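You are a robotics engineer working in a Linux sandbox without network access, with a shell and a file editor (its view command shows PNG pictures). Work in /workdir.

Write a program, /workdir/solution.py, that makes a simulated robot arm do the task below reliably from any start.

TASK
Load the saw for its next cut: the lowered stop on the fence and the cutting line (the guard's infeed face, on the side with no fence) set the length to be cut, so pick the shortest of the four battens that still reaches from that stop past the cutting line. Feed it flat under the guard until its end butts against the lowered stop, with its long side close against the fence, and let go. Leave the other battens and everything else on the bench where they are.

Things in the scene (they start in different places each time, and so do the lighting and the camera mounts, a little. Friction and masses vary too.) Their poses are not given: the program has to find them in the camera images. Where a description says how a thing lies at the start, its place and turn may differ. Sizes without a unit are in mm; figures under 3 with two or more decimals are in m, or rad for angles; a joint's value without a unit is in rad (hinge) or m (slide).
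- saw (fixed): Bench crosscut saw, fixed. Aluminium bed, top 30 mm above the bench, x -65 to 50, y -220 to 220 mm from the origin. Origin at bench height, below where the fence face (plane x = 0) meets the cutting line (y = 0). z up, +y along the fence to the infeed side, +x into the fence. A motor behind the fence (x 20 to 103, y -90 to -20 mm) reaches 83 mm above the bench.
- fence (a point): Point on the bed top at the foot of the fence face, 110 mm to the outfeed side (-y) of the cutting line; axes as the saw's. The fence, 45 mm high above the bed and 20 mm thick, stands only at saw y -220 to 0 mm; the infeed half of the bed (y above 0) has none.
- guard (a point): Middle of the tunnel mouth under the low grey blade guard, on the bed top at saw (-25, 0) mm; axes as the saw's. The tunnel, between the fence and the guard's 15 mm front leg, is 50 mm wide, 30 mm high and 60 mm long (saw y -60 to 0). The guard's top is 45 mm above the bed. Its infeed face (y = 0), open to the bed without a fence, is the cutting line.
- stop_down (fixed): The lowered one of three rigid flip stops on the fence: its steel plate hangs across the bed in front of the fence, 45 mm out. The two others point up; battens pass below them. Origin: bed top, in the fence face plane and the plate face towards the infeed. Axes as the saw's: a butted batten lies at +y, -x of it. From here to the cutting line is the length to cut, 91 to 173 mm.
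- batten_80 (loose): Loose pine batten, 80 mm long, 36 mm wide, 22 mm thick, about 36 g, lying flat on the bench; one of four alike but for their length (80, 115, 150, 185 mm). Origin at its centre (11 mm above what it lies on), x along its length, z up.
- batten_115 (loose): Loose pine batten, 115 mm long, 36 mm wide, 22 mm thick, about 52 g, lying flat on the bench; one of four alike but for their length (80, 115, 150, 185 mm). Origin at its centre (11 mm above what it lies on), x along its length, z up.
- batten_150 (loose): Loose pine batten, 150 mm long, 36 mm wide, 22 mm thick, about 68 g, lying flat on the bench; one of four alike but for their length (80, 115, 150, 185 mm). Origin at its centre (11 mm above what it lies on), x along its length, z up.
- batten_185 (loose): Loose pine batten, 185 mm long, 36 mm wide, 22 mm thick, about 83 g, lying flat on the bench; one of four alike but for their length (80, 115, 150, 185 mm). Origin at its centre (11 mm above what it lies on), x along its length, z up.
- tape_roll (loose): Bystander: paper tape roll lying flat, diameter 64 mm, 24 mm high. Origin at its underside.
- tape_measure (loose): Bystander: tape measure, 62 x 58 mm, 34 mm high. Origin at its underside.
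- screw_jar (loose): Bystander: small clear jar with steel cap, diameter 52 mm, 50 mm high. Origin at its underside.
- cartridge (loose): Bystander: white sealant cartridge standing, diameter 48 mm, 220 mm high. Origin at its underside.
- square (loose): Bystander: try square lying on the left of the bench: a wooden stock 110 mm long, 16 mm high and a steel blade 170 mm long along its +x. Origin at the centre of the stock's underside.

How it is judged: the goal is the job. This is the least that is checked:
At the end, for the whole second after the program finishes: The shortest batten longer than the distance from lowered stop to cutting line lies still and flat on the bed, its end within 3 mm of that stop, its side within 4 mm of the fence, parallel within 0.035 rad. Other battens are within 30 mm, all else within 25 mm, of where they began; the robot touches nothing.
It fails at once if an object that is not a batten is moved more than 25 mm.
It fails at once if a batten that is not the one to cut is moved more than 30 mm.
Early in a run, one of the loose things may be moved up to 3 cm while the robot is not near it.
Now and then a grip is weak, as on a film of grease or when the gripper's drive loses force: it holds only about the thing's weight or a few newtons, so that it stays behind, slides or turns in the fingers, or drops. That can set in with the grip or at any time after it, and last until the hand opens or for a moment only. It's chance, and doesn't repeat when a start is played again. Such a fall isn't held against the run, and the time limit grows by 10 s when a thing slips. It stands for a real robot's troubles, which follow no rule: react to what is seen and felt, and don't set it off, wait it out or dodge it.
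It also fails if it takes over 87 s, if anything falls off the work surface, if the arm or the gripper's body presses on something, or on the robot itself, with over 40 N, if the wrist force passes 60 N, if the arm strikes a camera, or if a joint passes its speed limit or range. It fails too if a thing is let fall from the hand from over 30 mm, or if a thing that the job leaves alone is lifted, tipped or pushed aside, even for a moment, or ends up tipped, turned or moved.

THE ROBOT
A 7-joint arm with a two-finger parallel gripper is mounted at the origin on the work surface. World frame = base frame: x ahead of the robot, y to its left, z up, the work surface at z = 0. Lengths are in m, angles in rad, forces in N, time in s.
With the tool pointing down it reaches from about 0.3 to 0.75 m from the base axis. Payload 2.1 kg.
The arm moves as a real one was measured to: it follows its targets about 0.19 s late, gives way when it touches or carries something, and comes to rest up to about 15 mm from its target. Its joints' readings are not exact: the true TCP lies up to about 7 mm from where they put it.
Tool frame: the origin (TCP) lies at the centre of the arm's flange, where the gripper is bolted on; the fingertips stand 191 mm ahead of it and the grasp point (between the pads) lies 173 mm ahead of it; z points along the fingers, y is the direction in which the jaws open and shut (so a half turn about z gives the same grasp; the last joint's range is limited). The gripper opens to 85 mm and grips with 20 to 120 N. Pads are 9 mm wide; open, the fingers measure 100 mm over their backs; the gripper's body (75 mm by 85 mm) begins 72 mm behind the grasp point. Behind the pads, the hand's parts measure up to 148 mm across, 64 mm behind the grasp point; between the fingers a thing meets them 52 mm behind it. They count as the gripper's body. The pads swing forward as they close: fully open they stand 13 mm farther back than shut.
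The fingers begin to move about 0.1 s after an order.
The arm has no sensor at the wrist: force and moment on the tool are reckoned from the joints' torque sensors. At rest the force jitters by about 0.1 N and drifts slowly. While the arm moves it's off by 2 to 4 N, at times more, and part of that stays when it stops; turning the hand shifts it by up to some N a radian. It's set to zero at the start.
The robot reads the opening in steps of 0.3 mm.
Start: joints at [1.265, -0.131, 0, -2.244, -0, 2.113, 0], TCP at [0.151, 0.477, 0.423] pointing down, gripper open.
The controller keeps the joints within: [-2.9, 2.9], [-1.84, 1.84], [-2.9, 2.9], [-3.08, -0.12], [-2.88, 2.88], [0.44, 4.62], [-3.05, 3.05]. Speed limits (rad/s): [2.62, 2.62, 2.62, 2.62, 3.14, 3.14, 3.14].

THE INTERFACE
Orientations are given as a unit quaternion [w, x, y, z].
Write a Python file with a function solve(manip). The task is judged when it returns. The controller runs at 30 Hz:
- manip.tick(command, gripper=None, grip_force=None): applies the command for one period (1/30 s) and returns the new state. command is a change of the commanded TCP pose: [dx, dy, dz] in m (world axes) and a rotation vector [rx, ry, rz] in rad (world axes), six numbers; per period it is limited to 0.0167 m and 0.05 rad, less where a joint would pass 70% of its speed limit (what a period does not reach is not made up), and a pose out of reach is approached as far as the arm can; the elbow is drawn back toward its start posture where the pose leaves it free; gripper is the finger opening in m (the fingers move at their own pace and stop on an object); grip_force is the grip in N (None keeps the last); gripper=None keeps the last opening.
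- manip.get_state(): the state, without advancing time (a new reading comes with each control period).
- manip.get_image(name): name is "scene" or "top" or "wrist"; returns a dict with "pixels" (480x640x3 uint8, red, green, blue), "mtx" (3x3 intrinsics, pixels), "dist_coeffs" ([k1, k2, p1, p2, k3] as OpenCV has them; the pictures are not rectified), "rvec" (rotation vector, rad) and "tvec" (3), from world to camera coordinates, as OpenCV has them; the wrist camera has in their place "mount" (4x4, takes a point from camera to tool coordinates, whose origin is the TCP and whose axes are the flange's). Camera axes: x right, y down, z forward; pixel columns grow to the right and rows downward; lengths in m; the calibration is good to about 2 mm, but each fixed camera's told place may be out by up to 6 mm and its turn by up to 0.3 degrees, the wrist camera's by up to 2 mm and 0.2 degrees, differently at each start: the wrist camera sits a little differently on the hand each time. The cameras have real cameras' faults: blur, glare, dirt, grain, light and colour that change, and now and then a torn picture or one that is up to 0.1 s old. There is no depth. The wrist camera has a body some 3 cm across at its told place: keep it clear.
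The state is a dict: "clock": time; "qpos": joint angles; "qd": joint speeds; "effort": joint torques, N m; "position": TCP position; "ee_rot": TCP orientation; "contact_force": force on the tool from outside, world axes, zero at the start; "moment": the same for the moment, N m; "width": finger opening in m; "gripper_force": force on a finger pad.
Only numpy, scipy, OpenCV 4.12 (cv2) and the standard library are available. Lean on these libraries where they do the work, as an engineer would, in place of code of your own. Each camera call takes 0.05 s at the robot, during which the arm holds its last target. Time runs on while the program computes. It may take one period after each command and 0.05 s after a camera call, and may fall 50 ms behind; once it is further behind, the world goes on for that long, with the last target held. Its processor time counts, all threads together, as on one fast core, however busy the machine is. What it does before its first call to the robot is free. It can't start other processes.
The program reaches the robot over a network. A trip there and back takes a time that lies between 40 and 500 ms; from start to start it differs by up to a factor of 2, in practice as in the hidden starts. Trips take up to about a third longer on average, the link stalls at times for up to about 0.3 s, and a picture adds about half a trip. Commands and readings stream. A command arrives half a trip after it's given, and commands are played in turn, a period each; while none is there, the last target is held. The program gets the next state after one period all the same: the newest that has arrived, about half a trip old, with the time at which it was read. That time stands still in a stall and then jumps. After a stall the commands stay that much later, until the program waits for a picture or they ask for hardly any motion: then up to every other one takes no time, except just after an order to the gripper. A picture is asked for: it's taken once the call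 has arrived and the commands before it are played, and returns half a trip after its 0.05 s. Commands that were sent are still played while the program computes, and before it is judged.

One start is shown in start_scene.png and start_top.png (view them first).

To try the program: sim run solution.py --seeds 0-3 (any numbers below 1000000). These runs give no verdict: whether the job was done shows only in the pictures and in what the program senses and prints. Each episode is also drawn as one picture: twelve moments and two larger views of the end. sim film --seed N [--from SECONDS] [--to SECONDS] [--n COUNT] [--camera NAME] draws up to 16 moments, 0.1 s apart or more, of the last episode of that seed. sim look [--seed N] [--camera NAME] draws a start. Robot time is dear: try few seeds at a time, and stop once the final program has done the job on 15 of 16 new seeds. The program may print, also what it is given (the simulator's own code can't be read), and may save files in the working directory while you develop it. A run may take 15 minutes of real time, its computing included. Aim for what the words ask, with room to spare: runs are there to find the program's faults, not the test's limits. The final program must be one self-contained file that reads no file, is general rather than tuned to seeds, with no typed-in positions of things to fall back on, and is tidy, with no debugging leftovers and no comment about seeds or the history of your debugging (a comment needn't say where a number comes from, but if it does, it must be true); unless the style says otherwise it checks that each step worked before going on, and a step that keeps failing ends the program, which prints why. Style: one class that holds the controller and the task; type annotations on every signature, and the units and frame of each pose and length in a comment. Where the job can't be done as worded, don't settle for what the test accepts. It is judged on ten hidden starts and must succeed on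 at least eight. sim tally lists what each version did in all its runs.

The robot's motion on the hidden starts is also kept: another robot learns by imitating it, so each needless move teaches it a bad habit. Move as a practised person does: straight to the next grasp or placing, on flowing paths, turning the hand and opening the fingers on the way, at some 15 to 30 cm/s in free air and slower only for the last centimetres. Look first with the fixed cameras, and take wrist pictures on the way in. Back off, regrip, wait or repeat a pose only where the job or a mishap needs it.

View /workdir/start_scene.png

View /workdir/start_top.png

```bash
cd /workdir; ls -la; sim --help; sim run --help; nproc; python3 -c "import cv2,scipy,sys;print(cv2.__version__,scipy.__version__,sys.version)"; python3 -c "import matplotlib"
```

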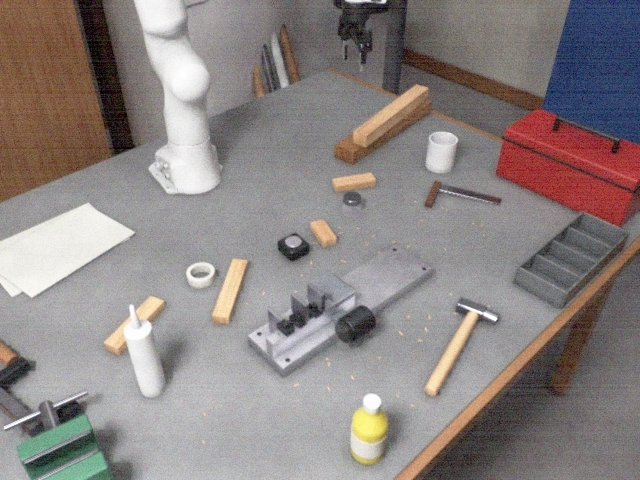

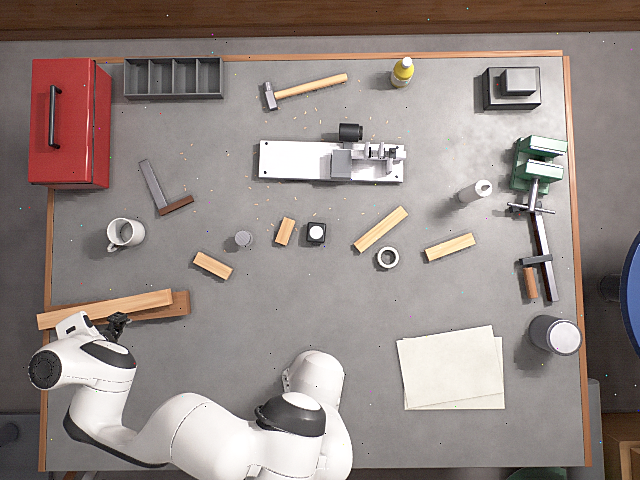

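```text
total 1104
drwxr-xr-x  3 agent agent   4096 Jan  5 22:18 .
drwxr-xr-x 23 root  root    4096 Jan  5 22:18 ..
drwxr-xr-x  2 agent agent   4096 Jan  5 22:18 pics
-rw-r--r--  1 agent agent 601912 Jan  1  1970 start_scene.png
-rw-r--r--  1 agent agent 513757 Jan  1  1970 start_top.png
usage: sim [-h] {run,look,film,tally} ...

positional arguments:
  {run,look,film,tally}

options:
  -h, --help            show this help message and exit
usage: sim run [-h] [--seeds SEEDS] [--film] program

positional arguments:
  program

options:
  -h, --help     show this help message and exit
  --seeds SEEDS
  --film
4
4.12.0 1.16.1 3.13.15 (main, Aug  5 2026, 12:25:43) [GCC 15.3.0]
Traceback (most recent call last):
  File "<string>", line 1, in <module>
    import matplotlib
ModuleNotFoundError: No module named 'matplotlib'
```

```bash
cd /workdir; sim look --help; sim film --help; for s in 1 2 3; do sim look --seed $s; done; sim look --seed 1 --camera wrist; ls -la . pics; pip list 2>/dev/null
```

```text
usage: sim look [-h] [--seed SEED] [--camera CAMERA]

options:
  -h, --help       show this help message and exit
  --seed SEED
  --camera CAMERA
usage: sim film [-h] [--seed SEED] [--from START] [--to STOP] [--n N]
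                [--camera CAMERA]

options:
  -h, --help       show this help message and exit
  --seed SEED
  --from START
  --to STOP
  --n N
  --camera CAMERA
picture: /workdir/pics/look_1.png
picture: /workdir/pics/look_2.png
picture: /workdir/pics/look_3.png
picture: /workdir/pics/look_4.png
.:
total 1104
drwxr-xr-x  3 agent agent   4096 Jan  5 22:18 .
drwxr-xr-x 23 root  root    4096 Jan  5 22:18 ..
drwxr-xr-x  2 agent agent   4096 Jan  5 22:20 pics
-rw-r--r--  1 agent agent 601912 Jan  1  1970 start_scene.png
-rw-r--r--  1 agent agent 513757 Jan  1  1970 start_top.png

pics:
total 1236
drwxr-xr-x 2 agent agent   4096 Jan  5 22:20 .
drwxr-xr-x 3 agent agent   4096 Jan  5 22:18 ..
-rw-r--r-- 1 agent agent 320614 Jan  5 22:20 look_1.png
-rw-r--r-- 1 agent agent 310879 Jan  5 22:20 look_2.png
-rw-r--r-- 1 agent agent 302895 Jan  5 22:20 look_3.png
-rw-r--r-- 1 agent agent 316676 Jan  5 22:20 look_4.png
```

View /workdir/pics/look_1.png

View /workdir/pics/look_2.png

View /workdir/pics/look_4.png

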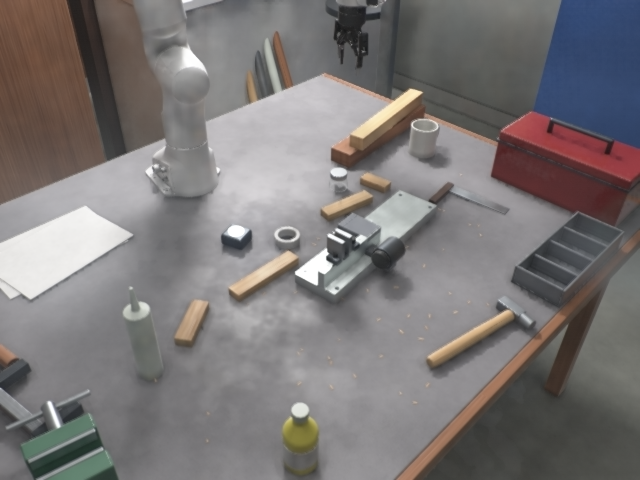

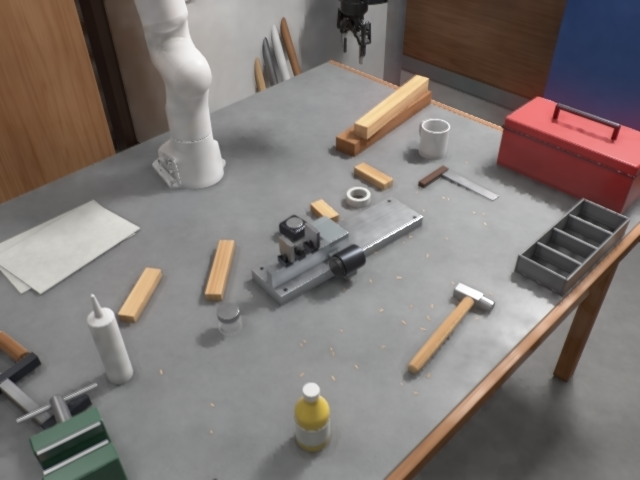

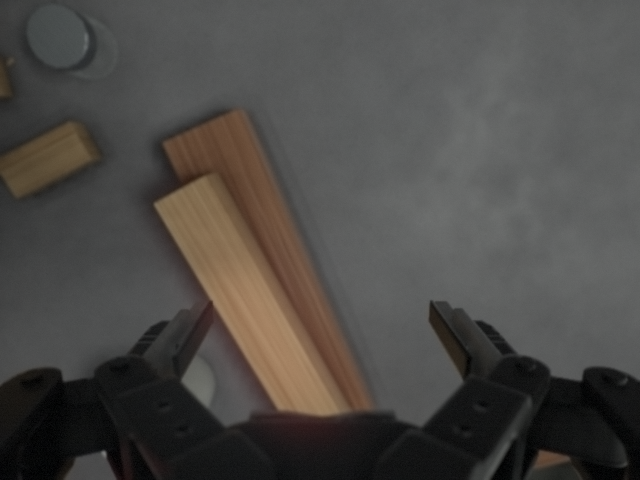

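```bash
cd /workdir; mkdir -p data dev; cat > dev/grab.py <<'E'
import pickle, os, numpy as np
def solve(manip):
    d={'state':manip.get_state()}
    ts=[]
    for n in ('top','scene','wrist'):
        d[n]=manip.get_image(n); ts.append(manip.get_state()['clock'])
    d['top2']=manip.get_image('top')
    key='%.5f'%abs(d['top']['tvec'][0]+d['top']['rvec'][1])
    pickle.dump(d,open(f'/workdir/data/g_{key}.pkl','wb'))
    print(key,ts)
E
time sim run dev/grab.py --seeds 0-11; ls data
```

```text
seed 0: ran (2.77 s)
  peaks (forces smoothed over 0.04 s; joint_speed as a share of its limit): {'wrist_N': 0.05, 'joint_speed': 0.0}
  printed:
    2.19403 [0.2583, 0.625, 0.9833]
seed 1: ran (2.72 s)
  peaks (forces smoothed over 0.04 s; joint_speed as a share of its limit): {'wrist_N': 0.05, 'joint_speed': 0.0}
  printed:
    2.17975 [0.2333, 0.6167, 0.975]
seed 2: ran (3.13 s)
  peaks (forces smoothed over 0.04 s; joint_speed as a share of its limit): {'wrist_N': 0.05, 'joint_speed': 0.0}
  printed:
    2.18545 [0.3167, 0.75, 1.225]
seed 3: ran (2.53 s)
  peaks (forces smoothed over 0.04 s; joint_speed as a share of its limit): {'wrist_N': 0.05, 'joint_speed': 0.0}
  printed:
    2.15796 [0.2167, 0.525, 0.8167]
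seed 4: ran (2.87 s)
  peaks (forces smoothed over 0.04 s; joint_speed as a share of its limit): {'wrist_N': 0.05, 'joint_speed': 0.0}
  printed:
    2.15309 [0.2833, 0.6417, 1.0583]
seed 5: ran (2.59 s)
  peaks (forces smoothed over 0.04 s; joint_speed as a share of its limit): {'wrist_N': 0.05, 'joint_speed': 0.0}
  printed:
    2.20331 [0.2417, 0.5583, 0.875]
seed 6: ran (3.56 s)
  peaks (forces smoothed over 0.04 s; joint_speed as a share of its limit): {'wrist_N': 0.05, 'joint_speed': 0.0}
  printed:
    2.19312 [0.3667, 0.9167, 1.5333]
seed 7: ran (2.69 s)
  peaks (forces smoothed over 0.04 s; joint_speed as a share of its limit): {'wrist_N': 0.05, 'joint_speed': 0.0}
  printed:
    2.13717 [0.2417, 0.6, 0.95]
seed 8: ran (2.59 s)
  peaks (forces smoothed over 0.04 s; joint_speed as a share of its limit): {'wrist_N': 0.05, 'joint_speed': 0.0}
  printed:
    2.19878 [0.2583, 0.5667, 0.8917]
seed 9: ran (2.91 s)
  peaks (forces smoothed over 0.04 s; joint_speed as a share of its limit): {'wrist_N': 0.05, 'joint_speed': 0.0}
  printed:
    2.19457 [0.3, 0.6833, 1.0917]
seed 10: ran (2.66 s)
  peaks (forces smoothed over 0.04 s; joint_speed as a share of its limit): {'wrist_N': 0.05, 'joint_speed': 0.0}
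  printed:
    2.19565 [0.2167, 0.5333, 0.8333]
seed 11: ran (2.74 s)
  peaks (forces smoothed over 0.04 s; joint_speed as a share of its limit): {'wrist_N': 0.05, 'joint_speed': 0.0}
  printed:
    2.16623 [0.2667, 0.625, 0.975]
12 run
g_2.13717.pkl
g_2.15309.pkl
g_2.15796.pkl
g_2.16623.pkl
g_2.17975.pkl
g_2.18545.pkl
g_2.19312.pkl
g_2.19403.pkl
g_2.19457.pkl
g_2.19565.pkl
g_2.19878.pkl
g_2.20331.pkl

real	0m19.151s
user	0m0.023s
sys	0m0.009s
```

```bash
cd /workdir; i=0; for k in 2.19403 2.17975 2.18545 2.15796 2.15309 2.20331 2.19312 2.13717 2.19878 2.19457 2.19565 2.16623; do mv data/g_$k.pkl data/s$i.pkl; i=$((i+1)); done
cat > dev/v.py <<'E'
import pickle,numpy as np,cv2
np.set_printoptions(precision=4,suppress=True)
def ortho(im,z,x0,x1,y0,y1,res):
    xs=np.arange(x1,x0,-res);ys=np.arange(y1,y0,-res)
    X,Y=np.meshgrid(xs,ys,indexing='ij')
    P=np.stack([X,Y,0*X+z],-1).reshape(-1,3)
    uv=cv2.projectPoints(P,np.array(im['rvec']),np.array(im['tvec']),np.array(im['mtx']),np.array(im['dist_coeffs']))[0].reshape(*X.shape,2).astype('f4')
    return cv2.remap(im['pixels'],uv,None,cv2.INTER_CUBIC)
if __name__=='__main__':
  o=[]
  for s in range(12):
    d=pickle.load(open(f'data/s{s}.pkl','rb'))
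    if s<2:
        print(d['state'])
        for n in('top','scene','wrist'):
            print(n,{k:np.array(v) for k,v in d[n].items() if k!='pixels'})
            if n!='wrist': print(-cv2.Rodrigues(np.array(d[n]['rvec']))[0].T@d[n]['tvec'])
    o.append(ortho(d['top'],.025,.2,.85,-.6,.6,.002))
  cv2.imwrite('pics/a.png',np.vstack([np.hstack(o[i:i+3]) for i in range(0,12,3)])[...,::-1])
E
python3 dev/v.py
```

View /workdir/pics/a.png

```text
{'clock': 0.0, 'qpos': array([ 1.265 , -0.1318, -0.0001, -2.243 ,  0.    ,  2.1128,  0.    ]), 'qd': array([-0.0005, -0.0009, -0.0006, -0.0004,  0.0002,  0.0009,  0.0001]), 'effort': array([ -0.0413, -26.072 ,  -0.0779,  22.9351,   0.6755,   2.3288,
         0.0264]), 'position': array([0.1506, 0.477 , 0.4234]), 'ee_rot': array([-0.0005,  0.8066,  0.5911,  0.0007]), 'contact_force': array([0., 0., 0.]), 'moment': array([-0.0017, -0.0011, -0.0025]), 'gripper_force': 0.0, 'width': 0.08534599999999999}
top {'mtx': array([[489.59,   0.  , 316.41],
       [  0.  , 489.59, 217.19],
       [  0.  ,   0.  ,   1.  ]]), 'dist_coeffs': array([0., 0., 0., 0., 0.]), 'rvec': array([ 2.1537, -2.1694,  0.1289]), 'tvec': array([-0.0246,  0.4961,  1.4228])}
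[ 0.3256 -0.0253  1.4712]
scene {'mtx': array([[608.2,   0. , 311.5],
       [  0. , 608.2, 248. ],
       [  0. ,   0. ,   1. ]]), 'dist_coeffs': array([0.0151, 0.    , 0.    , 0.    , 0.    ]), 'rvec': array([ 2.1273,  0.9001, -0.4134]), 'tvec': array([-0.3265, -0.1932,  1.7258])}
[ 1.2587 -0.7715  0.9709]
wrist {'mtx': array([[428.8267,   0.    , 319.5   ],
       [  0.    , 431.72  , 239.5   ],
       [  0.    ,   0.    ,   1.    ]]), 'dist_coeffs': array([-0.0654,  0.06  ,  0.    ,  0.    ,  0.    ]), 'mount': array([[-0.0011,  0.9719,  0.2355, -0.0654],
       [-1.    , -0.001 , -0.0006,  0.0019],
       [-0.0003, -0.2355,  0.9719,  0.0194],
       [ 0.    ,  0.    ,  0.    ,  1.    ]])}
{'clock': 0.0, 'qpos': array([ 1.265 , -0.1318, -0.0001, -2.243 ,  0.    ,  2.1128, -0.    ]), 'qd': array([-0.0004, -0.0007,  0.0006,  0.0001,  0.0003,  0.0005,  0.0003]), 'effort': array([ -0.0343, -26.0199,  -0.0529,  22.9971,   0.7219,   2.3488,
         0.0256]), 'position': array([0.1506, 0.477 , 0.4234]), 'ee_rot': array([-0.0005,  0.8066,  0.5911,  0.0007]), 'contact_force': array([0., 0., 0.]), 'moment': array([ 0.0025, -0.0058,  0.0017]), 'gripper_force': 0.0, 'width': 0.08534599999999999}
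top {'mtx': array([[489.59,   0.  , 316.41],
       [  0.  , 489.59, 217.19],
       [  0.  ,   0.  ,   1.  ]]), 'dist_coeffs': array([0., 0., 0., 0., 0.]), 'rvec': array([ 2.1336, -2.1774,  0.1315]), 'tvec': array([-0.0023,  0.4916,  1.4423])}
[ 0.3081 -0.0147  1.4922]
scene {'mtx': array([[608.2,   0. , 311.5],
       [  0. , 608.2, 248. ],
       [  0. ,   0. ,   1. ]]), 'dist_coeffs': array([0.0151, 0.    , 0.    , 0.    , 0.    ]), 'rvec': array([ 2.1054,  0.878 , -0.4103]), 'tvec': array([-0.3373, -0.1861,  1.715 ])}
[ 1.2615 -0.7929  0.9326]
wrist {'mtx': array([[428.8267,   0.    , 319.5   ],
       [  0.    , 431.72  , 239.5   ],
       [  0.    ,   0.    ,   1.    ]]), 'dist_coeffs': array([-0.0654,  0.06  ,  0.    ,  0.    ,  0.    ]), 'mount': array([[-0.0011,  0.9719,  0.2355, -0.0654],
       [-1.    , -0.001 , -0.0006,  0.0019],
       [-0.0003, -0.2355,  0.9719,  0.0194],
       [ 0.    ,  0.    ,  0.    ,  1.    ]])}
```

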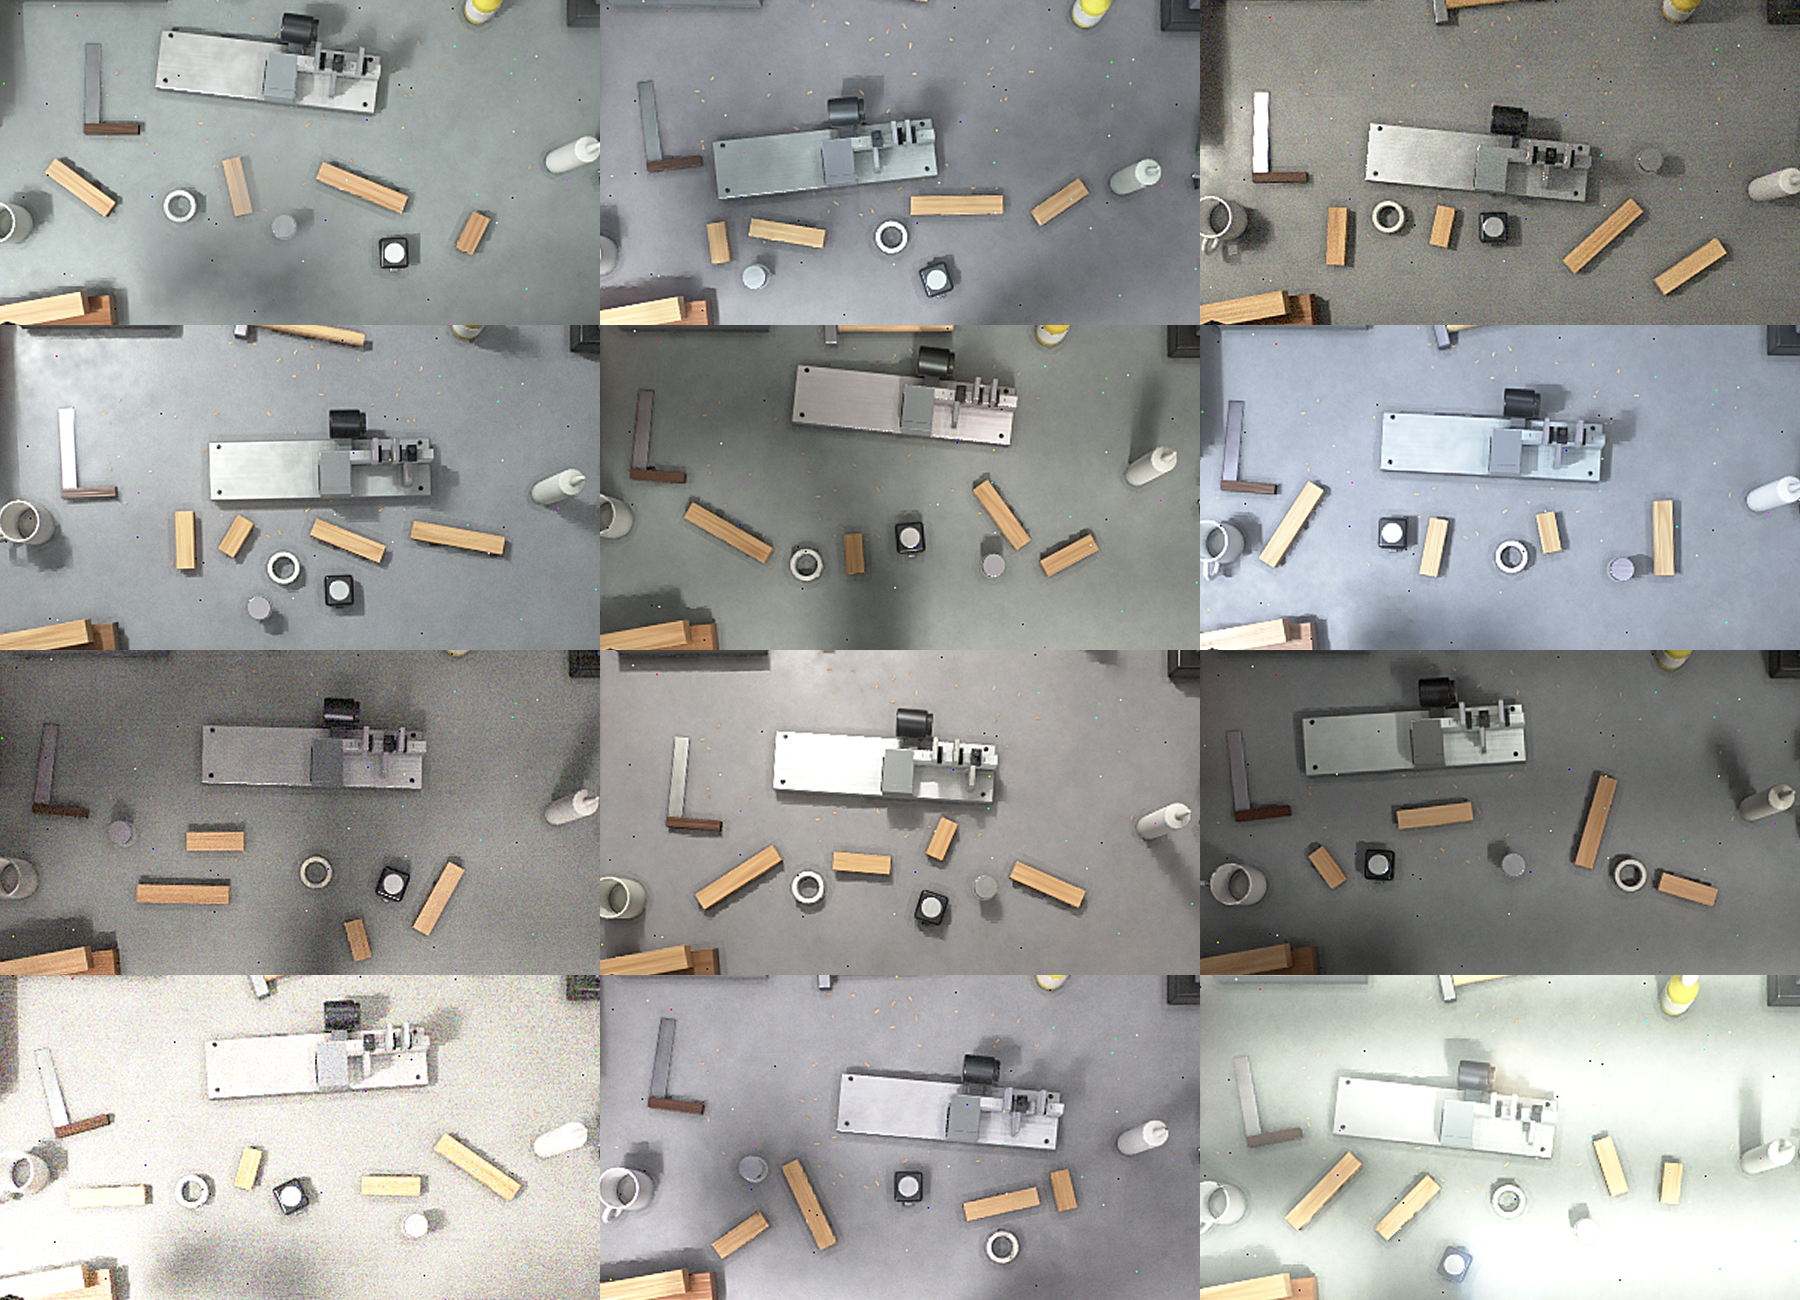

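```bash
cd /workdir; cat > dev/ex1.py <<'E'
import pickle, numpy as np
from scipy.spatial.transform import Rotation as R
def rot(yaw,tilt=0): return R.from_euler('z',yaw)*R.from_euler('x',np.pi)*R.from_euler('y',-tilt)
def solve(m):
    s=m.get_state(); P=[s['position'].copy(),R.from_quat(s['ee_rot'],scalar_first=True)]
    log=[];ims=[]
    def tick(d,g=None):
        s=m.tick(d,g); P[0]=P[0]+d[:3];P[1]=R.from_rotvec(d[3:])*P[1]
        log.append((P[0].copy(),P[1].as_quat(scalar_first=True),s)); return s
    def go(p,r,T,hold=25,g=None):
        n=int(T*30);dp=np.array(p)-P[0];dr=(r*P[1].inv()).as_rotvec()
        u=np.linspace(0,1,n+1);u=np.diff(u**3*(10-15*u+6*u*u))
        for k in u: tick(np.r_[dp*k,dr*k],g)
        for k in range(hold): s=tick(np.zeros(6))
        print(np.round((s['position']-P[0])*1e3,1),np.round((R.from_quat(s['ee_rot'],scalar_first=True)*P[1].inv()).as_rotvec()*1e3,1),np.round(s['contact_force'],1))
    def pic():
        ims.append({'wrist':m.get_image('wrist'),'state':m.get_state(),'scene':m.get_image('scene')})
    h=np.pi/2
    go([.56,.1,.36],rot(h),2.5);pic()
    go([.56,-.03,.30],rot(h),1.2,g=.036);pic()
    go([.56,-.12,.36],rot(h),1.2,g=.085);pic()
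    go([.42,-.12,.32],rot(2.6,.3),2);pic()
    go([.56,.09,.26],rot(h,.3),2,g=0.05);pic()
    for ax in range(3):
        for sg in(1,-1):
            go(P[0]+np.eye(3)[ax]*.02*sg,P[1],1.5,15)
    go([.72,-.25,.42],rot(0.77),2.5,g=.036);pic()
    pickle.dump((log,ims),open('/workdir/data/ex1.pkl','wb'))
E
sim run dev/ex1.py --seeds 3; python3 -c "
import pickle,numpy as np,cv2
l,i=pickle.load(open('data/ex1.pkl','rb'))
w=[x['wrist']['pixels'] for x in i]
w[5]=i[5]['scene']['pixels']
cv2.imwrite('pics/a.png',np.vstack([np.hstack(w[:3]),np.hstack(w[3:])])[...,::-1])"
```

View /workdir/pics/a.png

```text
seed 3: ran (33.69 s)
  peaks (forces smoothed over 0.04 s; joint_speed as a share of its limit): {'wrist_N': 0.97, 'joint_speed': 0.5}
  printed:
    [-1.8  0.3 -1.2] [-5.7 -5.1 -7.2] [-0.  -1.8 -1.5]
    [2.2 1.2 0.2] [-7.4 13.8 -4.2] [ 0.7 -0.7 -1.6]
    [ 3.6  1.5 -5.7] [  5.6 -17.8 -11.6] [-0.7 -0.8 -2.3]
    [ 8.4 -0.3 -3.8] [  9.   17.  -15.2] [-1.6 -0.3 -2.5]
    [-1.1 -2.  -1. ] [  2.2 -15.6  16.9] [ 0.1 -0.8 -1.1]
    [-2.1 -1.2 -0.4] [  0.2 -24.8  -0.6] [ 0.4 -1.  -1. ]
    [ 8.   0.3 -5. ] [-10.5  -7.2   2.4] [-0.9  0.1 -1.1]
    [ 4.6 -1.1 -5. ] [-2.6 -6.8 19.9] [ 0.3 -0.2 -1. ]
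    [ 7.1  2.9 -4.8] [-12.5  -7.9  -6.2] [-0.8  0.3 -1. ]
    [ 7.7  2.2 -5.5] [ -9.8 -22.7  -0.7] [-0.2 -0.2 -2.5]
    [2.  0.9 2. ] [-15.6   3.1  -1. ] [-0.9 -1.9 -1.5]
    [-0.4  1.9 -0.5] [ -4.8 -14.6  14.3] [-0.3 -1.6 -1.5]
seed 3 drawn, picture: /workdir/pics/film_13_3.png
1 run
```

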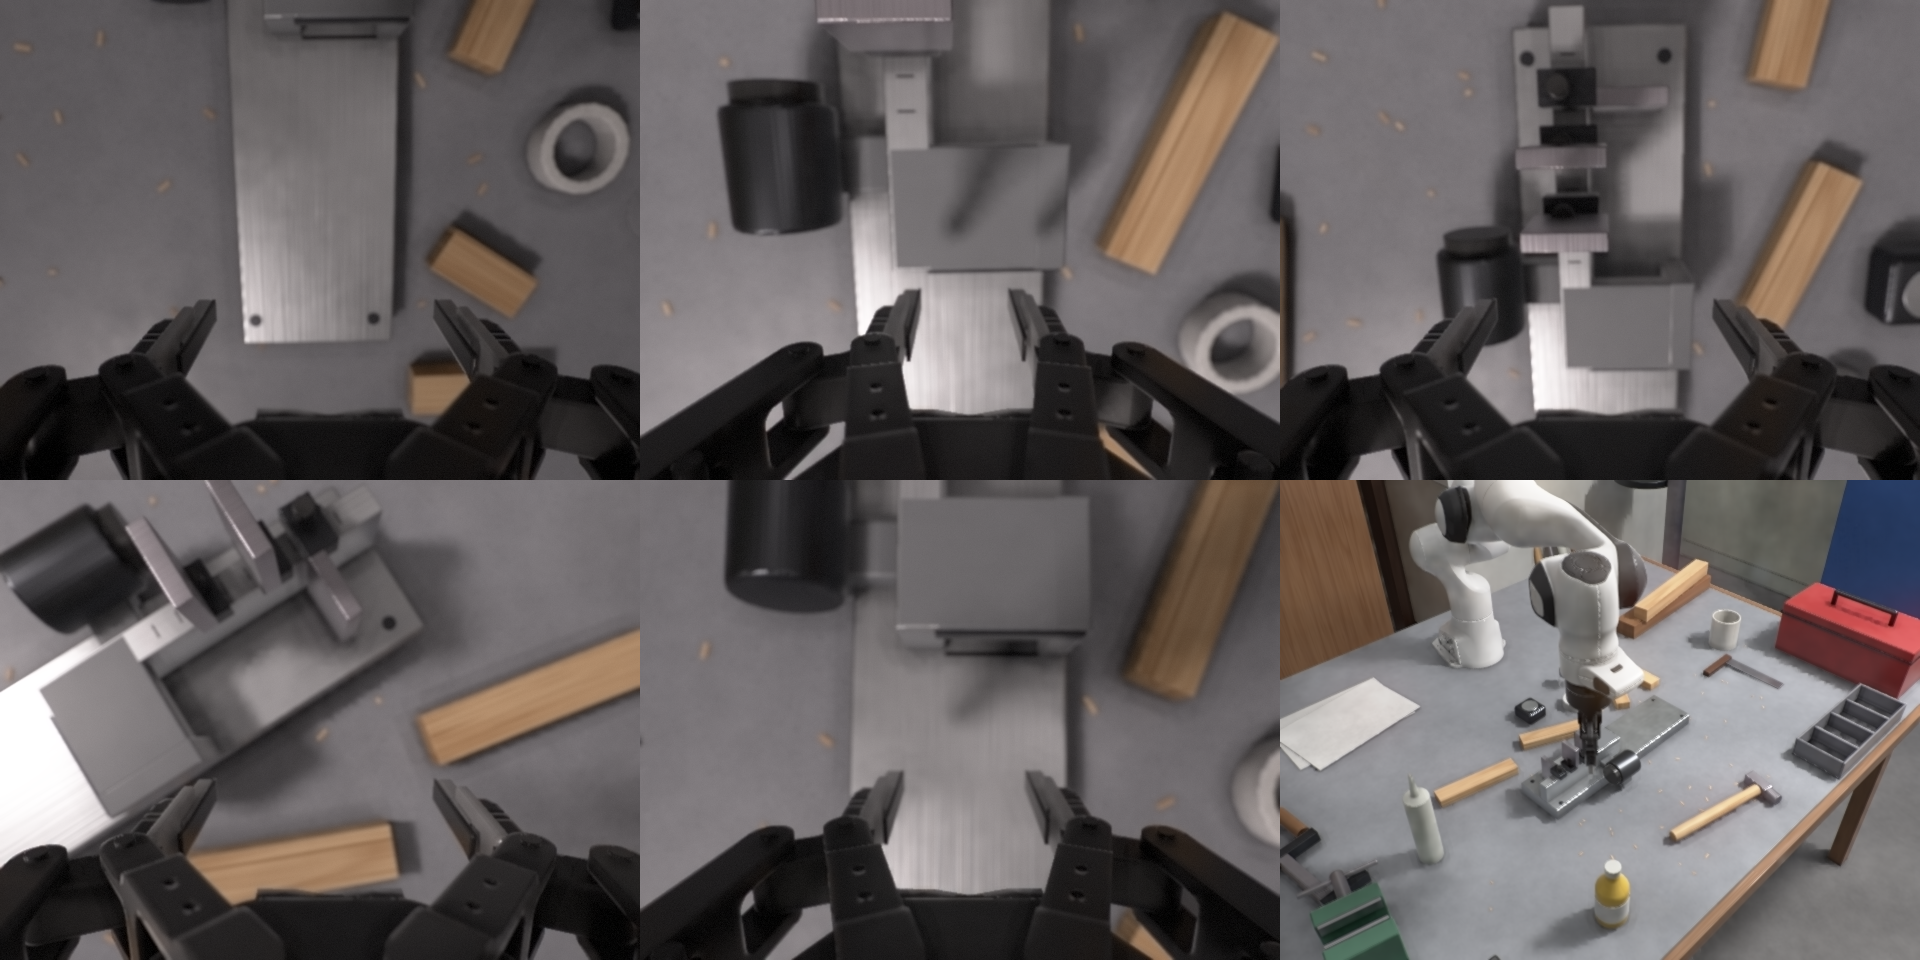

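```bash
cd /workdir; cat > dev/k.py <<'E'
import numpy as np,cv2,pickle
from scipy.spatial.transform import Rotation as R
np.set_printoptions(precision=4,suppress=True,linewidth=170)
DH=[(0,.333,0),(0,0,-np.pi/2),(0,.316,np.pi/2),(.0825,0,np.pi/2),(-.0825,.384,-np.pi/2),(0,0,np.pi/2),(.088,.107,np.pi/2)]
def fk(q):
    T=np.eye(4);Z=[];O=[]
    for (a,d,al),t in zip(DH,q):
        c,s,ca,sa=np.cos(t),np.sin(t),np.cos(al),np.sin(al)
        T=T@np.array([[c,-s,0,a],[s*ca,c*ca,-sa,-d*sa],[s*sa,c*sa,ca,d*ca],[0,0,0,1]]);Z.append(T[:3,2]);O.append(T[:3,3])
    Z=np.array(Z);return T,np.vstack([np.cross(Z,T[:3,3]-np.array(O)).T,Z.T])
def plot(rows,fn='pics/a.png',W=1800,H=170,x=None):
    cols=[(0,0,220),(0,150,0),(220,0,0),(0,0,0),(180,0,180),(0,160,160),(120,120,0)]
    out=[]
    for name,Y in rows:
        Y=np.array(Y,float).reshape(len(Y),-1);im=np.full((H,W,3),255,np.uint8);lo,hi=np.nanmin(Y),np.nanmax(Y)+1e-9
        xx=np.arange(len(Y))/30 if x is None else np.array(x)
        f=lambda y:H-5-(y-lo)/(hi-lo)*(H-10); g=lambda t:(t-xx[0])/(xx[-1]-xx[0])*(W-1)
        for t in range(int(xx[0]),int(xx[-1])+1):
            cv2.line(im,(int(g(t)),0),(int(g(t)),H),(225,)*3);cv2.putText(im,str(t),(int(g(t)),H-3),0,.35,(90,)*3)
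        cv2.line(im,(0,int(f(0))),(W,int(f(0))),(170,)*3)
        for k in range(Y.shape[1]): cv2.polylines(im,[np.c_[g(xx),f(Y[:,k])].astype(np.int32)],False,cols[k],1,cv2.LINE_AA)
        cv2.putText(im,f'{name} [{lo:.3g},{hi:.3g}]',(3,14),0,.5,(0,0,0));im[-1]=0;out.append(im)
    cv2.imwrite(fn,np.vstack(out))
E
cat > dev/a1.py <<'E'
from k import *
l,ims=pickle.load(open('data/ex1.pkl','rb'))
s=l[200][2];T,J=fk(s['qpos']);print(T[:3,3]-s['position'],(R.from_matrix(T[:3,:3]).inv()*R.from_quat(s['ee_rot'],scalar_first=True)).as_rotvec())
q0=np.array([1.265,-.131,0,-2.244,0,2.113,0])
Q=np.array([x[2]['qpos'] for x in l]);QD=np.array([x[2]['qd'] for x in l]);t=np.array([x[2]['clock'] for x in l])
QC=[]
for i,(p,r,s) in enumerate(l):
    q=Q[min(i+11,len(l)-1)].copy()
    for _ in range(3):
        T,J=fk(q);q+=np.linalg.pinv(J)@np.r_[p-T[:3,3],(R.from_quat(r,scalar_first=True)*R.from_matrix(T[:3,:3]).inv()).as_rotvec()]
    QC.append(q)
QC=np.array(QC)
print(np.round(t[:130]*30-np.arange(130),1))
E=QC[:-11]-Q[11:]
plot([(f'j{j+1}',np.c_[np.clip(E[:,j]*1e3,-40,40),np.clip(QD[11:,j]*200,-20,20)]) for j in range(7)]+[('q3',Q[:,2])])
E
python3 dev/a1.py
```

View /workdir/pics/a.png

View /workdir/pics/film_13_3.png

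```text
[-0. -0.  0.] [-0.  0.  0.]
[ 0.  -1.  -1.5 -1.5 -1.5 -1.5 -1.5 -1.5 -1.5 -1.5 -1.8 -1.8 -1.5 -1.5 -1.5 -1.5 -1.8 -1.5 -1.5 -1.8 -1.5 -1.5 -1.5 -1.5 -1.5 -1.8 -1.8 -1.7 -1.5 -1.5 -1.5 -1.5 -1.8
 -1.7 -1.8 -1.5 -1.5 -1.5 -1.5 -1.5 -1.5 -1.5 -1.5 -1.5 -1.5 -1.7 -1.5 -1.5 -1.7 -1.5 -2.  -1.7 -1.5 -1.5 -1.7 -2.  -1.8 -1.5 -1.5 -1.5 -1.5 -1.5 -1.8 -1.5 -1.7 -1.8
 -1.7 -1.8 -1.5 -1.7 -1.5 -1.5 -1.7 -2.  -1.8 -2.  -1.8 -1.5 -1.5 -1.5 -1.5 -1.5 -1.5 -1.5 -1.5 -1.5 -1.5 -1.5 -1.5 -1.5 -1.5 -1.5 -1.8 -1.5 -1.5 -1.5 -1.7 -1.8 -1.5
 -1.5 17.8 17.7 17.8 17.5 17.5 17.8 17.8 17.7 17.8 17.7 17.3 17.5 17.8 17.7 17.8 17.8 17.7 17.8 17.8 17.7 17.8 17.5 17.5 17.5 17.8 17.7 17.2 17.8 17.7 17.5]
```

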